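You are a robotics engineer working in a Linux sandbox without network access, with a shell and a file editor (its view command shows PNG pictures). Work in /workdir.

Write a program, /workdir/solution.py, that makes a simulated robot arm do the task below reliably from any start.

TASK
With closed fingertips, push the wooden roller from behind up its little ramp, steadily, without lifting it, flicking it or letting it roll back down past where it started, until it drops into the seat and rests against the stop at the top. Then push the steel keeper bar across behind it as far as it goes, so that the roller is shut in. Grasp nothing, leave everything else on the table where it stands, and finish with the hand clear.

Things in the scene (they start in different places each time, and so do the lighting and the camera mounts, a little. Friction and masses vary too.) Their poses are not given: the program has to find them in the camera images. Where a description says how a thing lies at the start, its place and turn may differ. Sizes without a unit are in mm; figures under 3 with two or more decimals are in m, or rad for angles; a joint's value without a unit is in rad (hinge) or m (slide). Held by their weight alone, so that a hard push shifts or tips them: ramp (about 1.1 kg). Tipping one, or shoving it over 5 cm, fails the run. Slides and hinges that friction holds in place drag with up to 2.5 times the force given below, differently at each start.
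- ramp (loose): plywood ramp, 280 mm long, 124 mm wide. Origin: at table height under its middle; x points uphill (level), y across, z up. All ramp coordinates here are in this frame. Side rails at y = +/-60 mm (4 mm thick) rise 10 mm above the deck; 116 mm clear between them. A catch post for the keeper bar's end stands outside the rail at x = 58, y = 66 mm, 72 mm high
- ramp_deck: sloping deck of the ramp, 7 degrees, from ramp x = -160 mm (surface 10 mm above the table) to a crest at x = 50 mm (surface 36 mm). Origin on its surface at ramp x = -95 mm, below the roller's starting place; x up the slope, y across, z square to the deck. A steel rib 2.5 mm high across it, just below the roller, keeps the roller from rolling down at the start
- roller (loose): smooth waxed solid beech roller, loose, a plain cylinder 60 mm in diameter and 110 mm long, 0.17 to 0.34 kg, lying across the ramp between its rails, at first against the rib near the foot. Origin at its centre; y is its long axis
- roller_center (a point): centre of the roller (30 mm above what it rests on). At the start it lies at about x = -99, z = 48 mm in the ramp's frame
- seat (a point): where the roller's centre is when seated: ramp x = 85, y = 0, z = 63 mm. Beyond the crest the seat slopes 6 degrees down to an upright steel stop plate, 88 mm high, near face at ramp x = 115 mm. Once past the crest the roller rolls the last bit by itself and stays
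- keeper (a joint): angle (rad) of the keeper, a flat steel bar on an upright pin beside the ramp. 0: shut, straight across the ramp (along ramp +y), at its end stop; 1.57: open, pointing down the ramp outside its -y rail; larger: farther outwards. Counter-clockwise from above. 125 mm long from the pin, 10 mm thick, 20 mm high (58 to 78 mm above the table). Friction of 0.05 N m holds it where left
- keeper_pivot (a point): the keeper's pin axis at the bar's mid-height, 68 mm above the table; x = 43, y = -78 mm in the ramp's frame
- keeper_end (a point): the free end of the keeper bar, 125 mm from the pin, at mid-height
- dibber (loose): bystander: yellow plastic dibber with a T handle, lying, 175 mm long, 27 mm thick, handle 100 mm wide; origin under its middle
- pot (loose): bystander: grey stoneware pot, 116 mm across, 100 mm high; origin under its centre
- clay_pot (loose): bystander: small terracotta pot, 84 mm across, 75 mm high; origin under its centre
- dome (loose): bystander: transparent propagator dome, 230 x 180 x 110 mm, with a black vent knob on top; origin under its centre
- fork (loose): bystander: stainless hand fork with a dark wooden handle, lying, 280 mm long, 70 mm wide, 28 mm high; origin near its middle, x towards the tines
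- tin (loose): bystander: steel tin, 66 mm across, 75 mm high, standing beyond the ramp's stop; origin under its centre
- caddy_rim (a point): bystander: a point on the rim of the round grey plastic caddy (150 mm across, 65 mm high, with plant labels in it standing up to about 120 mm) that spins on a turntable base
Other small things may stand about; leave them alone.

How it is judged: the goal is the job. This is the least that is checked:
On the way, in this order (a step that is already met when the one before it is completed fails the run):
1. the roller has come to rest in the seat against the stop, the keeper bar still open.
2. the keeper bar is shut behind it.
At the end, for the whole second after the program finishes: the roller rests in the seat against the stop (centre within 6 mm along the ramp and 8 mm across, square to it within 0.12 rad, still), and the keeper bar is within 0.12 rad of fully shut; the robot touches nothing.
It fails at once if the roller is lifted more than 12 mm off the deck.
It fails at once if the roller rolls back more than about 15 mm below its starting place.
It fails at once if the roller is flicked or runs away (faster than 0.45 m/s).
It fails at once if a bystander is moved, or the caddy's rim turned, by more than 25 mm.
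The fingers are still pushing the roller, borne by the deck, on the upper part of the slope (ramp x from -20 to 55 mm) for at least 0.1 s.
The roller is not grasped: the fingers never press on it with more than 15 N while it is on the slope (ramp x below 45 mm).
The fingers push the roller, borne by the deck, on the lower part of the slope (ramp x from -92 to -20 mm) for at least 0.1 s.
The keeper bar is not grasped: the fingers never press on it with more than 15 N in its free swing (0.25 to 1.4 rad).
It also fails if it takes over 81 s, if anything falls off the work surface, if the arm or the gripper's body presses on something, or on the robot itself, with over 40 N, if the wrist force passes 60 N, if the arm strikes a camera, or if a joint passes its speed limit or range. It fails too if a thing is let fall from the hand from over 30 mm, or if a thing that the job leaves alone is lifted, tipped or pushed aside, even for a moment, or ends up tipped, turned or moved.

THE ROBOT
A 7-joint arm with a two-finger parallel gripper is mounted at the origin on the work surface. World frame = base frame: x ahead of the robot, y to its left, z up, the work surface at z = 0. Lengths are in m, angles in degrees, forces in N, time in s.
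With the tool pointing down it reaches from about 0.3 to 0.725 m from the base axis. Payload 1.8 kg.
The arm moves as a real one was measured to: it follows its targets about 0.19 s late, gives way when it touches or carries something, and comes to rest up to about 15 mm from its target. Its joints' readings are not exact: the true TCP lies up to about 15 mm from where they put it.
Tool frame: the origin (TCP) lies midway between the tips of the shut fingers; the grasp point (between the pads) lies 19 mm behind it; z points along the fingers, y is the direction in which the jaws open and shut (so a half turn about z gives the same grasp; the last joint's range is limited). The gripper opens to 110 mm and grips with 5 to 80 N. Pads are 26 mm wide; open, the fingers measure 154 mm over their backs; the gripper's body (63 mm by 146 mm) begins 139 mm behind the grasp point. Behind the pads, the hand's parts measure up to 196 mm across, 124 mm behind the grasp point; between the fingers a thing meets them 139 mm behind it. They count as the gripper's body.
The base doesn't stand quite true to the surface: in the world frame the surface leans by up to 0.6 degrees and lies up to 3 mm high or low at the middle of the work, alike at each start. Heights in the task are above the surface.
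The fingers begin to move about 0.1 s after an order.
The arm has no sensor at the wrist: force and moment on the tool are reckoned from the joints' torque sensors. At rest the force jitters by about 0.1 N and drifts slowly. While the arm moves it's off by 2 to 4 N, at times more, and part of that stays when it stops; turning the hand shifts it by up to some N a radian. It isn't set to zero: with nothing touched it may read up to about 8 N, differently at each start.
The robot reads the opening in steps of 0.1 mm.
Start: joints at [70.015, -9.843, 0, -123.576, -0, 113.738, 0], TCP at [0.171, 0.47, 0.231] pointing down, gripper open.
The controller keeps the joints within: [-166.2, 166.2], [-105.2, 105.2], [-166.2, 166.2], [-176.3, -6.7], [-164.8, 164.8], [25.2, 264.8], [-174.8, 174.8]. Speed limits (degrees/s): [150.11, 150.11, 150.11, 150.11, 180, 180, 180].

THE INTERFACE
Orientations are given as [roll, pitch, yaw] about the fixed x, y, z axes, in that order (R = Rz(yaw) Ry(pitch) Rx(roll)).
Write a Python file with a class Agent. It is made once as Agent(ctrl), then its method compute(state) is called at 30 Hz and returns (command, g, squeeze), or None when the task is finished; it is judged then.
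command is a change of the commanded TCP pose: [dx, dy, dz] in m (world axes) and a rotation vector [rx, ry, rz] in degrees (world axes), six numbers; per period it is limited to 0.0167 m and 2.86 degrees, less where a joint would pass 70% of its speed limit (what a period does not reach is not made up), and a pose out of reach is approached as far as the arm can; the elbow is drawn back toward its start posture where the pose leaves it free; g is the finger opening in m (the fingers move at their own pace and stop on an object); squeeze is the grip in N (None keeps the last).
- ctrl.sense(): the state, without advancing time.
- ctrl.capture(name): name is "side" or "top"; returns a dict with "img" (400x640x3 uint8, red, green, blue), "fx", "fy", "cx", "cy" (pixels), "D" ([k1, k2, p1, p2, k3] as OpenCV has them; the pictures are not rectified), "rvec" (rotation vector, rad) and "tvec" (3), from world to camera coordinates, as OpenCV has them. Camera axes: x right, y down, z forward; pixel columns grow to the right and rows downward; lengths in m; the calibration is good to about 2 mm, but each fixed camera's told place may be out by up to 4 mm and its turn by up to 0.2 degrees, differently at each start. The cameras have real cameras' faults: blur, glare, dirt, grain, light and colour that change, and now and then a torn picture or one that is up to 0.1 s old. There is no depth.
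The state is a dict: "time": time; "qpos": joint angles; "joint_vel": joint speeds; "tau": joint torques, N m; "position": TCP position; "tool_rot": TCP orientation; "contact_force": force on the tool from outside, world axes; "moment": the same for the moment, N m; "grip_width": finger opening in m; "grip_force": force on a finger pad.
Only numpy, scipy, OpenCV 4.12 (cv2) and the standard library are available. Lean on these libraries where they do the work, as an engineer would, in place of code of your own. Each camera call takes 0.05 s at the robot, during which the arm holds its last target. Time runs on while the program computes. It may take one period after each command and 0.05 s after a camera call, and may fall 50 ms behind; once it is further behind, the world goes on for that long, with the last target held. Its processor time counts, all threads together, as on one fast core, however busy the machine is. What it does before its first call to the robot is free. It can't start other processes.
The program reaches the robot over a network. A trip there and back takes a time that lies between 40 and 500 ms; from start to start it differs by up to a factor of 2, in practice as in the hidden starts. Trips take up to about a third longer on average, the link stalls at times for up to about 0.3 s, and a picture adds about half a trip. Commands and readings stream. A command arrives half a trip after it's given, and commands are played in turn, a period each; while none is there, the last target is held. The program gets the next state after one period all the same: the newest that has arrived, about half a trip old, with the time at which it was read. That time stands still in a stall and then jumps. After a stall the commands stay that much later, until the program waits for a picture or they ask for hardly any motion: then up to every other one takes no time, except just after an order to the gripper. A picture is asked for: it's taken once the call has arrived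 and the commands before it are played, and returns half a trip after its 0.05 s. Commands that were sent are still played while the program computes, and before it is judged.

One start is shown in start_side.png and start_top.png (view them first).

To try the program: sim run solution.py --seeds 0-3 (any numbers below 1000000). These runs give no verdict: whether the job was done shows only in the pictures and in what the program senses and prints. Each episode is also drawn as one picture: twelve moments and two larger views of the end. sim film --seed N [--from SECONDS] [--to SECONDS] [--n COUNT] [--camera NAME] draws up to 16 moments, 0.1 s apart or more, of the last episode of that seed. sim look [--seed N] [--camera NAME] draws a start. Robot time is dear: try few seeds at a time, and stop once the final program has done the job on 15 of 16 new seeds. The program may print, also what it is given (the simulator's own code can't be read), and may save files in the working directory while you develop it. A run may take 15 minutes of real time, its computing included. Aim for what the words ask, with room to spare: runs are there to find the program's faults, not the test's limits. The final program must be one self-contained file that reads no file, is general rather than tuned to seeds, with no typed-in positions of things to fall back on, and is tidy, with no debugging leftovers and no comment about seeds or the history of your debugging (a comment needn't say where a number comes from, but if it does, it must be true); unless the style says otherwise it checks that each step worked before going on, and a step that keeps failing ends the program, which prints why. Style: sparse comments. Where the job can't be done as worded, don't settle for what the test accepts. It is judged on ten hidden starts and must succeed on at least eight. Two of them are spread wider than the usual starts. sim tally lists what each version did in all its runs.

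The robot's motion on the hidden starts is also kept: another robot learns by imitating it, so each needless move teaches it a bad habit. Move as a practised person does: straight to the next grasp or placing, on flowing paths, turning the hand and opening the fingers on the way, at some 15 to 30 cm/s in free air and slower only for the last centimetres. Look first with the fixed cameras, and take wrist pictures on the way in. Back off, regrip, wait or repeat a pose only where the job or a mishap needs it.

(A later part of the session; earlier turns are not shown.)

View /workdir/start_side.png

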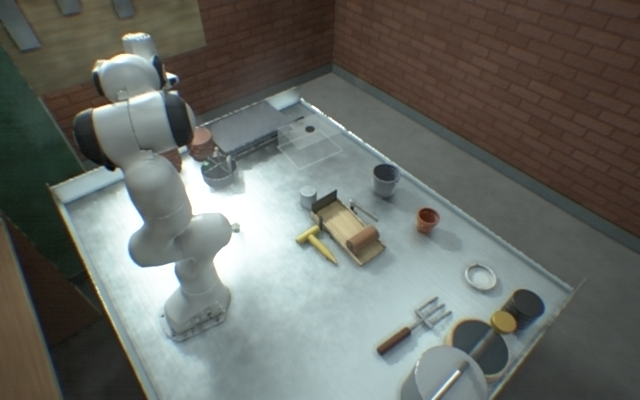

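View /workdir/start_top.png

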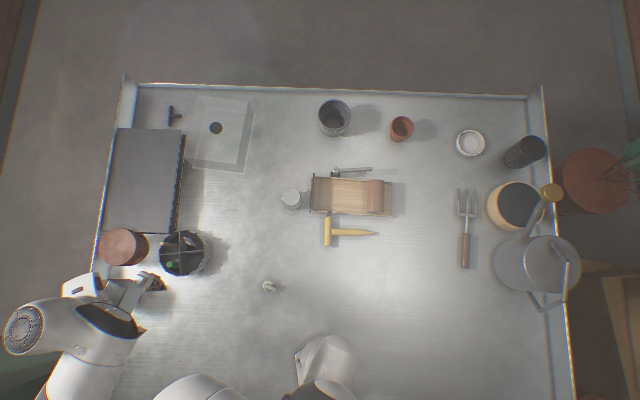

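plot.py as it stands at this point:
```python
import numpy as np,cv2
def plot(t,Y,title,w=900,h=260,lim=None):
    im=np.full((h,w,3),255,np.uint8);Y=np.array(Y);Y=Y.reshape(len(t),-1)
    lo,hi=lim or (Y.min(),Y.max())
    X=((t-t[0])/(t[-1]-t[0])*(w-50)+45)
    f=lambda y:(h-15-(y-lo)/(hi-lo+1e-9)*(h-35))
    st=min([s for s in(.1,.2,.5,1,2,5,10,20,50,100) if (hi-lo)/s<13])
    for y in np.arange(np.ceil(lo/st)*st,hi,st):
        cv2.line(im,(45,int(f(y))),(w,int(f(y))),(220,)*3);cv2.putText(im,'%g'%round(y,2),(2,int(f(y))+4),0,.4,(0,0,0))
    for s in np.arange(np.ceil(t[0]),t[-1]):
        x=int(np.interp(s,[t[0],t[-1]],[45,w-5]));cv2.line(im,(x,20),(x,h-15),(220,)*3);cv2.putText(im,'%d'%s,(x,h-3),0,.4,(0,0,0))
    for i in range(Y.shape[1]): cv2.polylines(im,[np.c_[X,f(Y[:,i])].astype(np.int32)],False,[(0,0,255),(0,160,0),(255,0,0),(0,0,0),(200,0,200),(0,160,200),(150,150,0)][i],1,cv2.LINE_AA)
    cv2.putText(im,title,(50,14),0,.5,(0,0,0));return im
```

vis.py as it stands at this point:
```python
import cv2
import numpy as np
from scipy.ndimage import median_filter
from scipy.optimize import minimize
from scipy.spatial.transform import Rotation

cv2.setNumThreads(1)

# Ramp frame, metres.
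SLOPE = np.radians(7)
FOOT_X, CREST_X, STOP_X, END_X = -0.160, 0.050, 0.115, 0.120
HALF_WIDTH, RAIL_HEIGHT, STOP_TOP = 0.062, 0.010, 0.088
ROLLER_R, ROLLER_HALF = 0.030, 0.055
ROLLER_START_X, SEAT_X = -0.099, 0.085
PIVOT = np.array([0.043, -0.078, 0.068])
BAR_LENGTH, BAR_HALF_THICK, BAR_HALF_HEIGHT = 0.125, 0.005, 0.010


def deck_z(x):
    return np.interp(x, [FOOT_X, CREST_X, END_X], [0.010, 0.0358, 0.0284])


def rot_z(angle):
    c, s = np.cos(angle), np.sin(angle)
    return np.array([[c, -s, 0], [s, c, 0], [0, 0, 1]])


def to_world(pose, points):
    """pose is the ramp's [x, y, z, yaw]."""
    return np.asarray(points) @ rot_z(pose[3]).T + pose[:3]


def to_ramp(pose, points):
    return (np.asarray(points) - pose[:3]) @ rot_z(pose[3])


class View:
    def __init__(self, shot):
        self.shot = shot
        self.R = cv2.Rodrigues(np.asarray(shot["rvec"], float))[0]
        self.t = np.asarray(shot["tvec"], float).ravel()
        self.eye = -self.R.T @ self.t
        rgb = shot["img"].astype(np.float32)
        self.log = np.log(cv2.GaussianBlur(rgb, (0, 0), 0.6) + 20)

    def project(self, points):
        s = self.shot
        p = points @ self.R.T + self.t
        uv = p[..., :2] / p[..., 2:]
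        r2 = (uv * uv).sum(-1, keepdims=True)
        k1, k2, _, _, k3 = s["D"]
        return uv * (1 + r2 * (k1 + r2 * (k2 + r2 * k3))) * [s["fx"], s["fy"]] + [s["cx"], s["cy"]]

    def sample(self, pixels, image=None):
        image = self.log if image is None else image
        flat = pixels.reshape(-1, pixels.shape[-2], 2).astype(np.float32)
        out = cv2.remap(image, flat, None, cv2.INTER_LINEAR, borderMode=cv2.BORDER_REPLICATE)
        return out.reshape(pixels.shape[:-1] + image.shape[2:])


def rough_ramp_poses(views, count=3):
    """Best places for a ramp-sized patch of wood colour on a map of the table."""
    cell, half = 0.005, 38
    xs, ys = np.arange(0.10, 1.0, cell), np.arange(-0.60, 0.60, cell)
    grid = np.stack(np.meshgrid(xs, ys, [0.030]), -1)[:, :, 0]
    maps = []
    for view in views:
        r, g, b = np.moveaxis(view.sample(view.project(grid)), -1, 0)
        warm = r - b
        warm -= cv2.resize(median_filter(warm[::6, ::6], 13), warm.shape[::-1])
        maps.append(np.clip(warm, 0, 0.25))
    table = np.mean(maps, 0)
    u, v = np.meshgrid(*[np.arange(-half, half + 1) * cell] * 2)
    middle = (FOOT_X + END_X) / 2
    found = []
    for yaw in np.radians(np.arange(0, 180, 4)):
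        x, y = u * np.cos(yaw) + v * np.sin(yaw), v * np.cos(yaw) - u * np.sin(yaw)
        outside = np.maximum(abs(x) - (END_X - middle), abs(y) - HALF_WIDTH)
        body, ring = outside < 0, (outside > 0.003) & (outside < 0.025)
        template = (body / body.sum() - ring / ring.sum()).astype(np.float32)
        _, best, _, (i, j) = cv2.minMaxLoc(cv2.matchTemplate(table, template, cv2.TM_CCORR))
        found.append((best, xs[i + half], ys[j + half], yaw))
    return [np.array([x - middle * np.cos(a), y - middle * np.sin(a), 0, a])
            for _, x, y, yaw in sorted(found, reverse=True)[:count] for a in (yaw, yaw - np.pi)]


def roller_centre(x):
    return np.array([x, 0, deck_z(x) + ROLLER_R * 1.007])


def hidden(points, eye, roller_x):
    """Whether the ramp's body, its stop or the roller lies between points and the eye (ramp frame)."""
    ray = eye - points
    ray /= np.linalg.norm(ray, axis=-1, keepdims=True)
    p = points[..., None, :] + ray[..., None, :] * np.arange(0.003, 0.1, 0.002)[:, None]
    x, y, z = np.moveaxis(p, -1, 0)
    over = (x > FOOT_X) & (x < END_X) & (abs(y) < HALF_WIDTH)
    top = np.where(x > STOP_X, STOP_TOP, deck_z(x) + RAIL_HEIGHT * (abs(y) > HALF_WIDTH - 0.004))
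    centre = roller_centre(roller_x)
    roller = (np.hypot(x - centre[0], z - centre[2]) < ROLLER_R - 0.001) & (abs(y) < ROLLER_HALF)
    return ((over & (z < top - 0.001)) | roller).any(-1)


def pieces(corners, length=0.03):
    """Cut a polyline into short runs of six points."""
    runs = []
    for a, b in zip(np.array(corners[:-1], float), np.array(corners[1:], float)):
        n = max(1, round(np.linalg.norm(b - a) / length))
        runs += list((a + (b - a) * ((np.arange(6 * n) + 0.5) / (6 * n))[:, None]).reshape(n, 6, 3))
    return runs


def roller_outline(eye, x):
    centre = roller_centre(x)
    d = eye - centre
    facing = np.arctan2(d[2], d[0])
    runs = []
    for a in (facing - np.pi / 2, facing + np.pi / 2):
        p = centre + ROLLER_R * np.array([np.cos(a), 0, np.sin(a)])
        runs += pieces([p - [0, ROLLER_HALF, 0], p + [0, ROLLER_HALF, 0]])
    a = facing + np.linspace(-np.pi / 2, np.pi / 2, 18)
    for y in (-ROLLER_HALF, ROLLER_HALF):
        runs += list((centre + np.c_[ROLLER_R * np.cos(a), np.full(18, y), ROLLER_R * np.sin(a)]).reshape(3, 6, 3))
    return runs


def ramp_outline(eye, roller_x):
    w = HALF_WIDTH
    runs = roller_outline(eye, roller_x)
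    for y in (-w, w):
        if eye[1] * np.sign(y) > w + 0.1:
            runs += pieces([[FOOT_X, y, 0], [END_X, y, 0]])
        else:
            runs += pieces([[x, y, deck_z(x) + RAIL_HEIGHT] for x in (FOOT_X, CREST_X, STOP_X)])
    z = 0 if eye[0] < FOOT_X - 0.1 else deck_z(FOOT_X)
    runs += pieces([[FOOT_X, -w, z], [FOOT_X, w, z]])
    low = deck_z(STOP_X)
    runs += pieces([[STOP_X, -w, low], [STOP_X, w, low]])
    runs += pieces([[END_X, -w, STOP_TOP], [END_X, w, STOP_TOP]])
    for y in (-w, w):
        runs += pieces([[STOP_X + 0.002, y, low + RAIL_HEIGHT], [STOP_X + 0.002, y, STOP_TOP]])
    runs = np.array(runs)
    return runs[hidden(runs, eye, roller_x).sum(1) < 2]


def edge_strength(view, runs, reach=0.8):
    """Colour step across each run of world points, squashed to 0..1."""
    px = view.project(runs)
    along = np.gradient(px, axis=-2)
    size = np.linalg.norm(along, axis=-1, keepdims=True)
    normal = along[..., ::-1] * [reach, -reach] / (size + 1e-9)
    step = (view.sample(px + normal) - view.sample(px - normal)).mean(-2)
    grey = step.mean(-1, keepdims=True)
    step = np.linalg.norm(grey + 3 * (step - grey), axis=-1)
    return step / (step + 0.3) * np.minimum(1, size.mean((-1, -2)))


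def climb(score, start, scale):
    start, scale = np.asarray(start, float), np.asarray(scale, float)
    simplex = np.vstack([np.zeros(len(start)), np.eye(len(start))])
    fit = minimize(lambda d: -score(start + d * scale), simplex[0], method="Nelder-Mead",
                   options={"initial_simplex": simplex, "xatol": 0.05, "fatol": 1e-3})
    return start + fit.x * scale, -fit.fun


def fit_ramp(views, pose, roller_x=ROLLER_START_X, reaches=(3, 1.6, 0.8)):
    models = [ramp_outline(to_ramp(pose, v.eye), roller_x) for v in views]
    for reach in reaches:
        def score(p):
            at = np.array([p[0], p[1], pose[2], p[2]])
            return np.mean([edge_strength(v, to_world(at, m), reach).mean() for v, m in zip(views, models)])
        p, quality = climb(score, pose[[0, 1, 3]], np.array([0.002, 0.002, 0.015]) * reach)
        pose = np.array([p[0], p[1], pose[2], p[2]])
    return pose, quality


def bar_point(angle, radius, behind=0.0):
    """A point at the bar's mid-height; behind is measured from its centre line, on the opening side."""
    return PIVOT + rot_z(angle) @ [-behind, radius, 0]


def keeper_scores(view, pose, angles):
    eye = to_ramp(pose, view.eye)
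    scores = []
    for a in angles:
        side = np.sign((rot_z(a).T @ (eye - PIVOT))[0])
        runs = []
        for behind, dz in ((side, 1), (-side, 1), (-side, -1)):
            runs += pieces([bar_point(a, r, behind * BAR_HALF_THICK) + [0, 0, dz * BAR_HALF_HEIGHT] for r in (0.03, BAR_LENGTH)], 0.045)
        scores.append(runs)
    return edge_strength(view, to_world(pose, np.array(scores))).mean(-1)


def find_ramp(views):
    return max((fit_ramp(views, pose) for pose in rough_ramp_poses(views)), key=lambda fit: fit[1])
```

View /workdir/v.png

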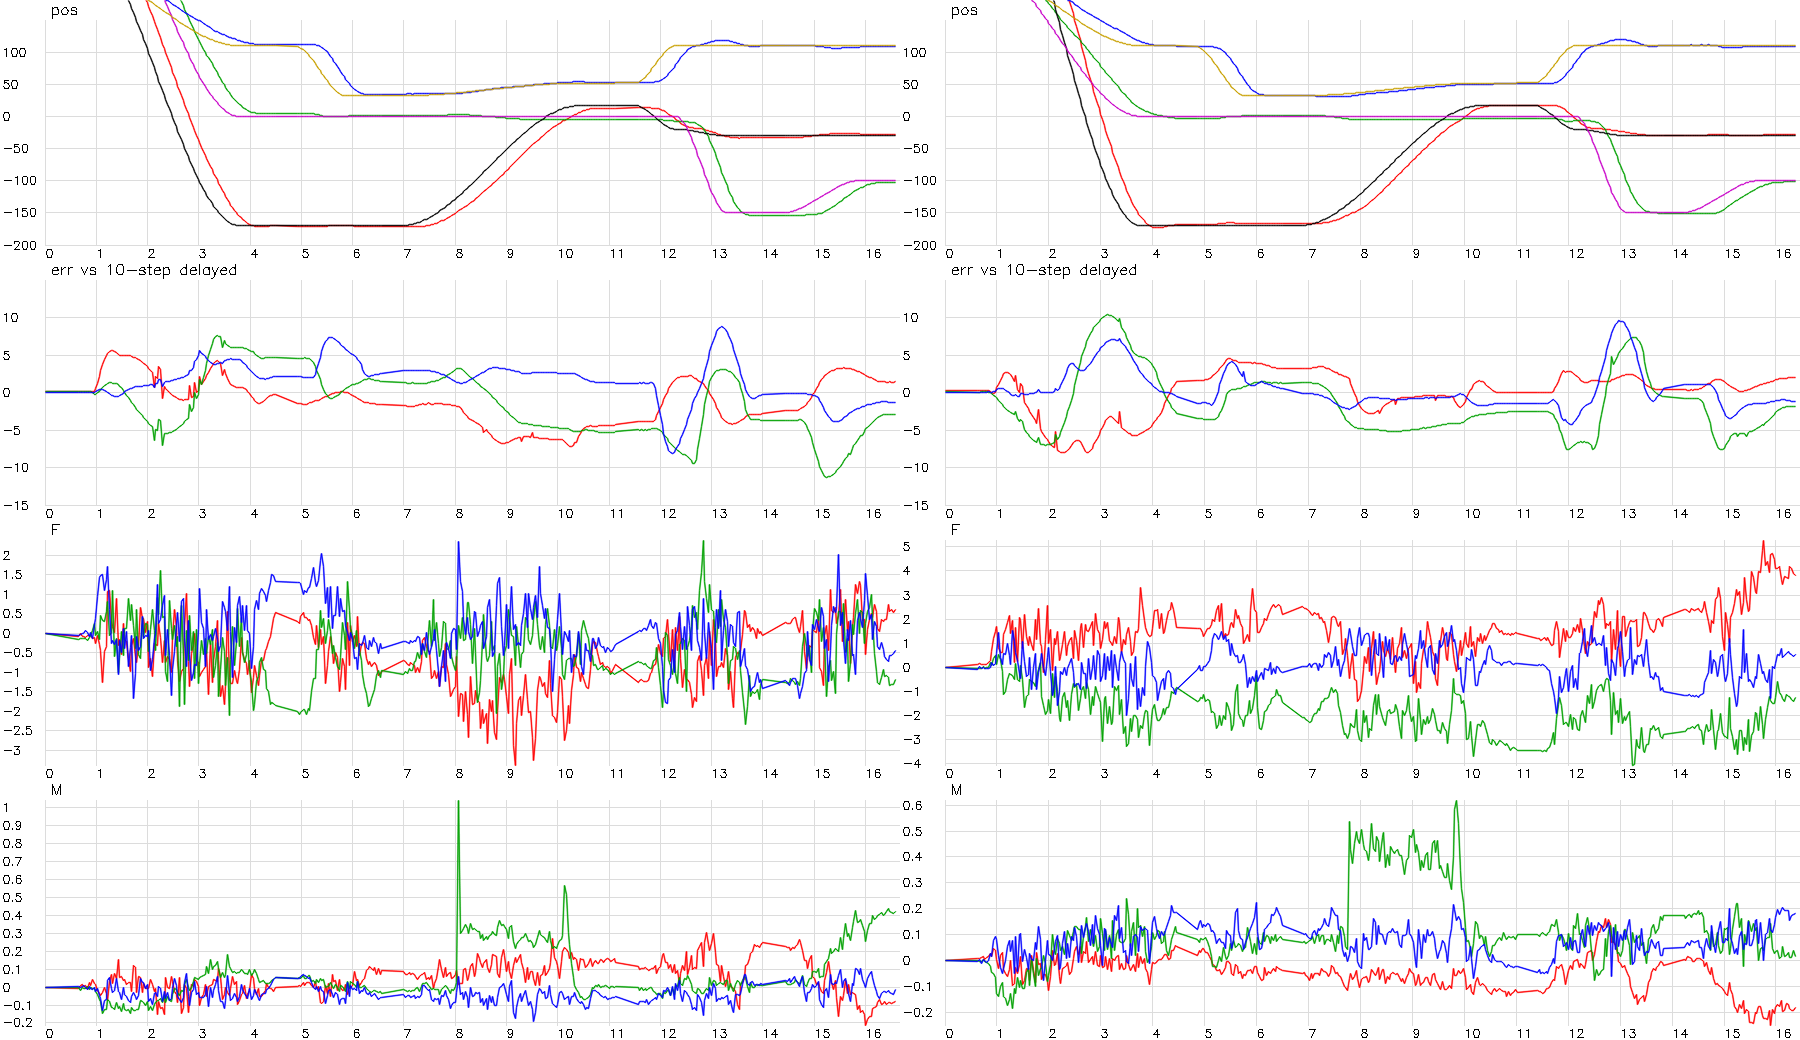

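```bash
cd /workdir; python3 - <<'E'
s=open('vis.py').read()
a=s.index('def keeper_scores'); b=s.index('def find_ramp')
s=s[:a]+'''def keeper_scores(view, pose, angles):
    """How strongly a band as wide as the bar differs from what lies on both sides of it."""
    eye = to_ramp(pose, view.eye)
    radii = np.linspace(0.03, BAR_LENGTH - 0.004, 30)
    axes = np.array([bar_point(a, 0) + np.outer(radii, rot_z(a)[:, 1]) for a in angles])
    px = view.project(to_world(pose, axes))
    along = px[:, -1:] - px[:, :1]
    normal = along[..., ::-1] * [1, -1] / np.linalg.norm(along, axis=-1, keepdims=True)
    corners = np.array([[rot_z(a) @ [x, 0, BAR_HALF_HEIGHT] for x in (-BAR_HALF_THICK, BAR_HALF_THICK)] for a in angles])
    half = abs(((view.project(to_world(pose, axes[:, 15:16] + corners)) - px[:, 15:16]) * normal).sum(-1)).max(-1)[:, None, None]

    def band(offset):
        return view.sample(px + normal * offset).reshape(len(angles), 3, -1, 3).mean(2)

    sides = [band(s * (half + 1.5)) for s in (-1, 1)]
    scores = []
    for inner in (-0.6, 0, 0.6):
        bar = band(inner * half)
        steps = [np.linalg.norm(bar - side, axis=-1) for side in sides]
        step = np.clip(steps[0] + steps[1] - np.linalg.norm(sides[0] - sides[1], axis=-1), 0, None)
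        scores.append(step / (step + 0.3))
    return np.mean(scores, (0, 2))


def find_pot(views, pose, radius, height):
    """The likeliest place (ramp frame) for a pot's rim beside the open keeper."""
    a = np.linspace(0, 2 * np.pi, 48, endpoint=False)
    rim = np.c_[np.cos(a), np.sin(a), 0 * a].reshape(8, 6, 3) * (radius - 0.002)
    centres = np.mgrid[-0.25:0.15:0.005, -0.33:-0.12:0.005, height:1:1].reshape(3, -1).T
    runs = to_world(pose, centres[:, None, None] + rim)
    score = np.mean([np.sqrt(edge_strength(v, runs, 1.2)).mean(-1) ** 2 for v in views], 0)
    return centres[score.argmax()], score.max()


'''+s[b:]
open('vis.py','w').write(s)
E
cat > t4.py <<'E'
import pickle,glob,time
from vis import *
from plot import plot
np.set_printoptions(precision=3,suppress=True,linewidth=160)
def load():
    for f in sorted(glob.glob('data/g_*')): yield [View(c) for n,c in pickle.load(open(f,'rb'))['caps'][:2]]
    for f in sorted(glob.glob('data/e_*')): yield [View(c[2]) for c in pickle.load(open(f,'rb'))['caps'][:2]]
tiles=[]
for V in load():
    pose,q=find_ramp(V)
    ps=[fit_ramp([v],pose,reaches=(1.6,.8))[0] for v in V]
    A=np.arange(1.4,2.4,.01)
    ks=[keeper_scores(v,p,A) for v,p in zip(V,ps)]
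    a=A[(ks[0]+ks[1]).argmax()]
    t=time.process_time()
    pots=[find_pot(V,pose,*s) for s in((.058,.1),(.042,.075))]
    print('%.2f'%a,[round(float(A[k.argmax()]),2) for k in ks],[(p,round(float(s),2)) for p,s in pots],time.process_time()-t)
    r=[]
    for v,p in zip(V,ps):
        g=np.stack(np.meshgrid(np.arange(-.2,.1,.0015),np.arange(-.05,-.35,-.0015),[.068]),-1)[:,:,0]
        im=cv2.remap(v.shot['img'][...,::-1].copy(),v.project(to_world(p,g)).astype(np.float32),None,cv2.INTER_CUBIC)
        f=lambda x:(int((x[0]+.2)/.0015),int((-.05-x[1])/.0015))
        for rr in(0,.125): cv2.circle(im,f(bar_point(a,rr)),1,(0,0,255),-1)
        for (c,s),rr in zip(pots,(.058,.042)):
            if s>.2: cv2.circle(im,f(c),int(rr/.0015),(0,255,0),1)
        r.append(im[:200,:200])
    r.append(plot(A*10,np.array(ks).T,'',240,200));tiles.append(np.hstack(r))
tiles+=[tiles[0]*0]*(-len(tiles)%3)
cv2.imwrite('v.png',np.vstack([np.hstack(tiles[i:i+3]) for i in range(0,len(tiles),3)]))
E
python3 t4.py
```

View /workdir/v.png

```text
1.74 [1.73, 1.77] [(array([-0.17 , -0.165,  0.1  ]), 0.6), (array([-0.16 , -0.18 ,  0.075]), 0.44)] 0.11593592899999994
1.80 [1.61, 1.4] [(array([ 0.115, -0.305,  0.1  ]), 0.62), (array([-0.055, -0.31 ,  0.075]), 0.72)] 0.10434293000000006
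1.84 [1.83, 1.86] [(array([-0.25, -0.32,  0.1 ]), 0.62), (array([ 0.015, -0.33 ,  0.075]), 0.69)] 0.11412712600000008
1.59 [1.58, 1.63] [(array([ 0.09 , -0.245,  0.1  ]), 0.39), (array([ 0.12 , -0.255,  0.075]), 0.69)] 0.11023430999999961
1.58 [1.58, 1.6] [(array([-0.01, -0.26,  0.1 ]), 0.51), (array([-0.005, -0.28 ,  0.075]), 0.42)] 0.10852229699999993
1.70 [1.7, 1.7] [(array([ 0.105, -0.155,  0.1  ]), 0.54), (array([-0.12 , -0.3  ,  0.075]), 0.64)] 0.11208068299999985
1.86 [1.85, 1.8] [(array([ 0.06, -0.23,  0.1 ]), 0.69), (array([-0.21 , -0.195,  0.075]), 0.74)] 0.10321307800000001
1.92 [1.92, 1.91] [(array([ 0.085, -0.33 ,  0.1  ]), 0.42), (array([ 0.09 , -0.33 ,  0.075]), 0.31)] 0.1152300679999998
2.13 [2.13, 1.47] [(array([ 0.  , -0.19,  0.1 ]), 0.56), (array([ 0.   , -0.22 ,  0.075]), 0.4)] 0.11088933999999995
1.74 [1.74, 1.7] [(array([-0.22, -0.16,  0.1 ]), 0.5), (array([ 0.09 , -0.2  ,  0.075]), 0.67)] 0.11081860999999993
1.62 [1.42, 1.64] [(array([-0.12, -0.25,  0.1 ]), 0.59), (array([-0.105, -0.255,  0.075]), 0.44)] 0.11570240800000064
1.67 [1.67, 1.68] [(array([ 0.04, -0.31,  0.1 ]), 0.41), (array([ 0.065, -0.33 ,  0.075]), 0.69)] 0.11293318299999999
1.74 [1.73, 1.77] [(array([-0.17 , -0.165,  0.1  ]), 0.6), (array([-0.16 , -0.18 ,  0.075]), 0.44)] 0.12174336799999974
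```

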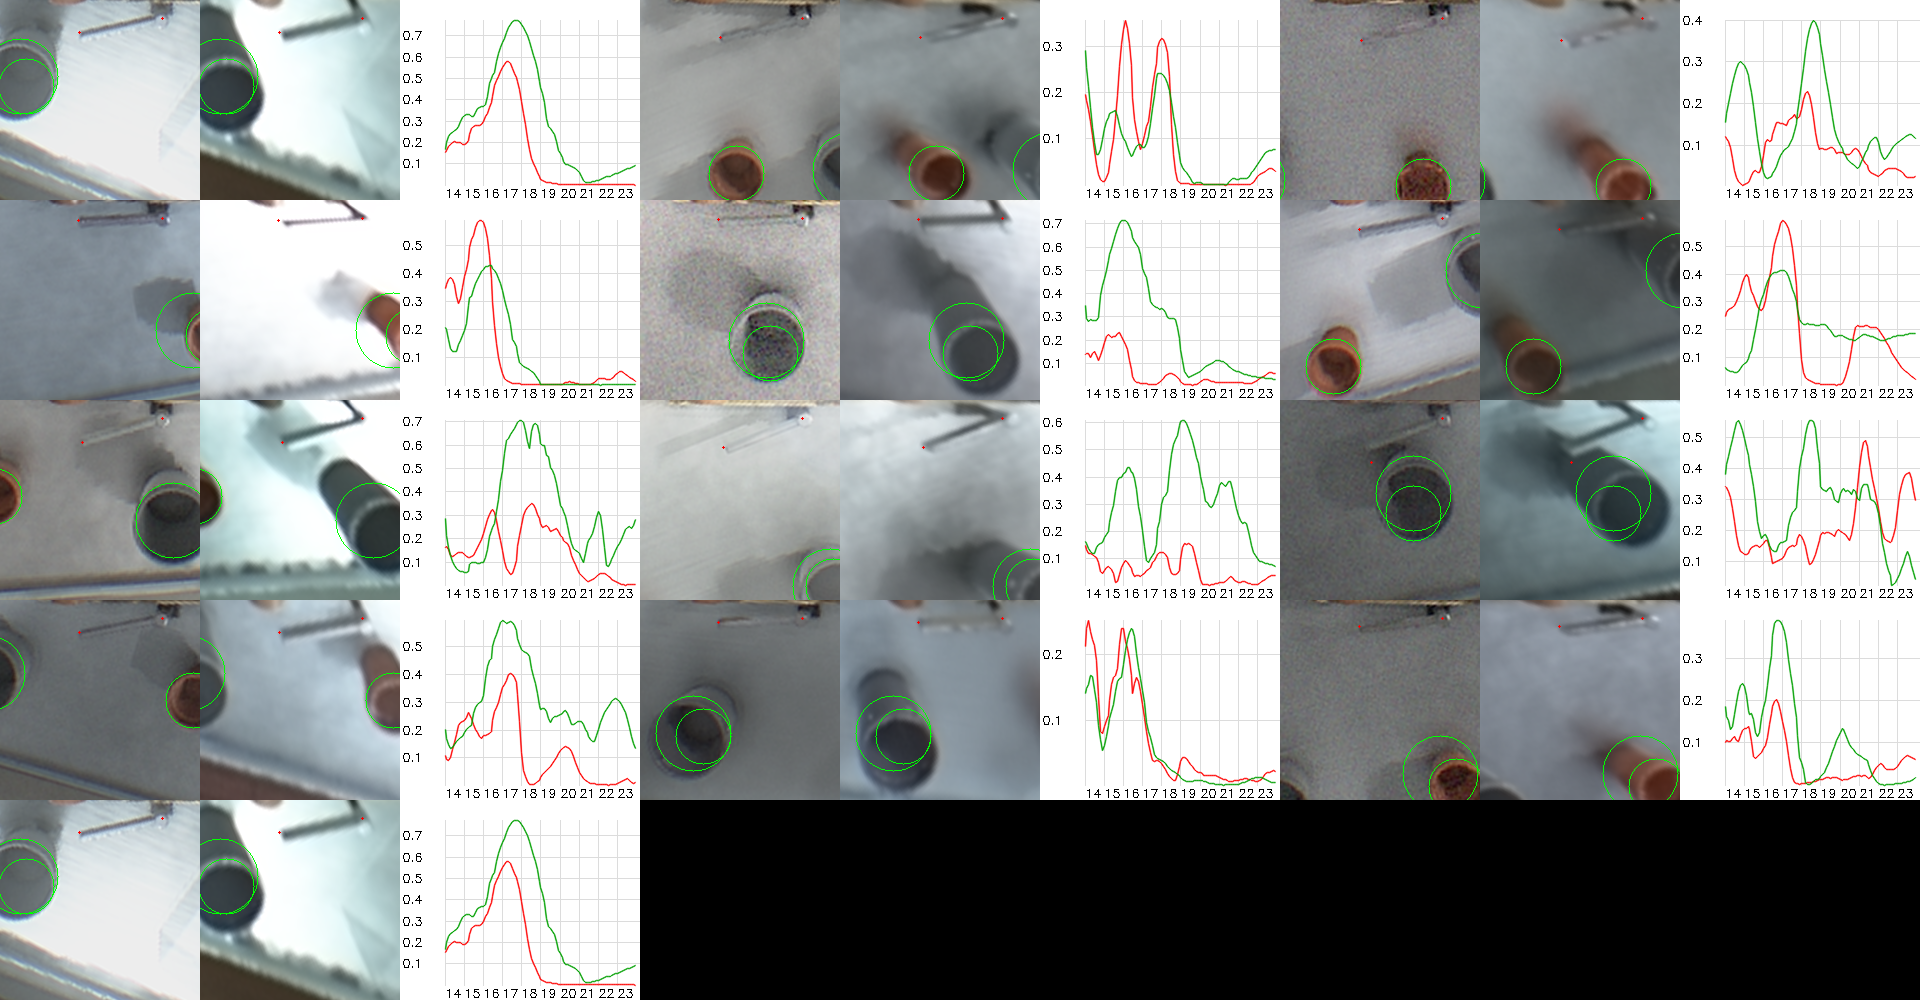

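```bash
cd /workdir; python3 - <<'E'
s=open('vis.py').read()
a=s.index('def keeper_scores'); b=s.index('def find_ramp')
s=s[:a]+'''def keeper_scores(view, pose, angles):
    """How much each angle looks like the bar: a band unlike both its sides, all along, that ends where it should."""
    radii = np.r_[np.linspace(0.022, BAR_LENGTH - 0.004, 32), np.linspace(0.009, 0.025, 8) + BAR_LENGTH]
    axes = np.array([PIVOT + np.outer(radii, rot_z(a)[:, 1]) for a in angles])
    px = view.project(to_world(pose, axes))
    along = px[:, -1:] - px[:, :1]
    normal = along[..., ::-1] * [1, -1] / np.linalg.norm(along, axis=-1, keepdims=True)
    corners = np.array([[rot_z(a) @ [x, 0, BAR_HALF_HEIGHT] for x in (-BAR_HALF_THICK, BAR_HALF_THICK)] for a in angles])
    spread = view.project(to_world(pose, axes[:, 15:16] + corners)) - px[:, 15:16]
    half = abs((spread * normal).sum(-1)).max(-1)[:, None, None]

    def band(offset):
        return view.sample(px + normal * offset).reshape(len(angles), 5, 8, 3).mean(2)

    def differ(a, b):
        return np.linalg.norm(a - b, axis=-1)

    left, right = band(-half - 1.5), band(half + 1.5)
    ridge = 0
    for inner in (-0.7, 0, 0.7):
        bar = band(inner * half)
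        ridge += np.maximum(differ(bar, left) + differ(bar, right) - differ(left, right), 0) / 3
    ridge = ridge / (ridge + 0.3)
    ends = np.maximum(ridge[:, 3] - ridge[:, 4], 0)
    return np.exp(np.log(np.c_[ridge[:, :4], ends] + 0.02).mean(-1))


def pot_scores(views, pose, radius, height):
    cell = 0.003
    xs, ys = np.arange(-0.33, 0.25, cell), np.arange(-0.40, -0.04, cell)
    grid = np.stack(np.meshgrid(xs, ys, [height]), -1)[:, :, 0]
    n = round(radius / cell) + 3
    u, v = np.meshgrid(*[np.arange(-n, n + 1) * cell] * 2)
    ring = np.exp(-((np.hypot(u, v) - radius + 0.002) / 0.004) ** 2)
    ring = ring / ring.sum() * np.exp(2j * np.arctan2(v, u))
    scores = []
    for view in views:
        plane = cv2.GaussianBlur(view.sample(view.project(to_world(pose, grid))), (0, 0), 0.7)
        gy, gx = np.gradient(plane, axis=(0, 1))
        edge = ((gx + 1j * gy) ** 2).sum(-1)
        edge /= abs(edge) + 0.06 ** 2
        scores.append(correlate(edge, ring, "same").real)
    return grid, scores


'''+s[b:]
s=s.replace("from scipy.spatial","from scipy.signal import correlate\nfrom scipy.spatial")
open('vis.py','w').write(s)
t=open('t4.py').read()
t=t.replace("a=A[(ks[0]+ks[1]).argmax()]","a=A[(ks[0]*ks[1]).argmax()]")
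t=t.replace("    pots=[find_pot(V,pose,*s) for s in((.058,.1),(.042,.075))]\n","""    pots=[]
    for s in((.058,.1),(.042,.075)):
        g,sc=pot_scores(V,pose,*s);m=np.mean(sc,0);i=np.unravel_index(m.argmax(),m.shape);pots.append((g[i],m[i]))
        far=np.linalg.norm(g-g[i],axis=-1)>.05
        print('   ',g[i],np.array([x[i] for x in sc]),'2nd %.2f'%m[far].max())
""").replace(",[(p,round(float(s),2)) for p,s in pots]","")
open('t4.py','w').write(t)
E
python3 t4.py; python3 - <<'E'
import sys; sys.path.insert(0,'/workdir')
import pickle,glob
from vis import *
r=[]
for f in sorted(glob.glob('data/e_*')):
    d=pickle.load(open(f,'rb'))
    for tag,n,c,st in d['caps']:
        if n=='side' and tag in('keeper','turned'):
            v=View(c);k=10;p=v.project(st['position']);o=p.astype(int)-[24,52]
            im=cv2.resize(c['img'][o[1]:o[1]+60,o[0]:o[0]+48,::-1],None,fx=k,fy=k,interpolation=cv2.INTER_CUBIC)
            R=Rotation.from_euler('xyz',st['tool_rot'],degrees=True).as_matrix()
            for x in(-.013,.013):
                P=np.array([[x,-.043,-.11],[x,-.003,0],[x,.003,0],[x,.043,-.11]])@R.T+st['position']
                cv2.polylines(im,[((v.project(P)-o+.5)*k).astype(np.int32)],False,(0,0,255))
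            P=np.array([[x,y,-.158] for x,y in((-.0315,-.073),(.0315,-.073),(.0315,.073),(-.0315,.073))])@R.T+st['position']
            cv2.polylines(im,[((v.project(P)-o+.5)*k).astype(np.int32)],True,(0,255,0))
            r.append(im)
cv2.imwrite('v2.png',np.hstack(r))
E
```

View /workdir/v.png

View /workdir/v2.png

```text
    [-0.171 -0.154  0.1  ] [0.596 0.641] 2nd 0.18
    [-0.162 -0.184  0.075] [0.342 0.519] 2nd 0.26
1.77 [1.77, 1.77] 0.018483068000000102
    [ 0.117 -0.304  0.1  ] [0.766 0.607] 2nd 0.21
    [-0.057 -0.313  0.075] [0.843 0.713] 2nd 0.50
1.81 [1.81, 1.4] 0.017382347000000076
    [-0.252 -0.319  0.1  ] [0.762 0.731] 2nd 0.25
    [ 0.015 -0.334  0.075] [0.718 0.656] 2nd 0.35
1.84 [1.83, 1.86] 0.017918927999999834
    [ 0.087 -0.244  0.1  ] [0.298 0.268] 2nd 0.24
    [ 0.12  -0.256  0.075] [0.756 0.727] 2nd 0.23
1.60 [1.6, 1.61] 0.01882719899999996
    [-0.012 -0.256  0.1  ] [0.599 0.531] 2nd 0.23
    [-0.279 -0.196  0.075] [0.72  0.582] 2nd 0.41
1.61 [1.6, 1.65] 0.017500806999999785
    [ 0.105 -0.154  0.1  ] [0.763 0.492] 2nd 0.24
    [-0.12  -0.304  0.075] [0.763 0.487] 2nd 0.44
1.69 [1.69, 1.68] 0.016356494999999693
    [ 0.057 -0.223  0.1  ] [0.804 0.657] 2nd 0.29
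    [-0.21  -0.196  0.075] [0.791 0.805] 2nd 0.46
1.86 [1.86, 1.76] 0.017136326000000146
    [ 0.09  -0.337  0.1  ] [0.601 0.474] 2nd 0.13
    [ 0.114 -0.349  0.075] [0.336 0.462] 2nd 0.17
1.95 [1.95, 1.93] 0.01656616600000005
    [ 0.    -0.193  0.1  ] [0.646 0.67 ] 2nd 0.23
    [-0.27  -0.232  0.075] [0.71  0.692] 2nd 0.41
2.12 [2.13, 1.84] 0.01991761099999989
    [-0.222 -0.154  0.1  ] [0.637 0.464] 2nd 0.23
    [ 0.09  -0.202  0.075] [0.781 0.688] 2nd 0.47
1.75 [1.76, 1.69] 0.02060397199999997
    [-0.12 -0.25  0.1 ] [0.702 0.744] 2nd 0.27
    [ 0.168 -0.298  0.075] [0.86  0.644] 2nd 0.37
1.63 [1.6, 1.65] 0.02348374600000014
    [-0.207 -0.361  0.1  ] [0.505 0.445] 2nd 0.24
    [ 0.066 -0.331  0.075] [0.778 0.534] 2nd 0.46
1.72 [1.42, 1.73] 0.020173590999999824
    [-0.171 -0.154  0.1  ] [0.596 0.641] 2nd 0.18
    [-0.162 -0.184  0.075] [0.342 0.519] 2nd 0.26
1.77 [1.77, 1.77] 0.017464266999999367
```

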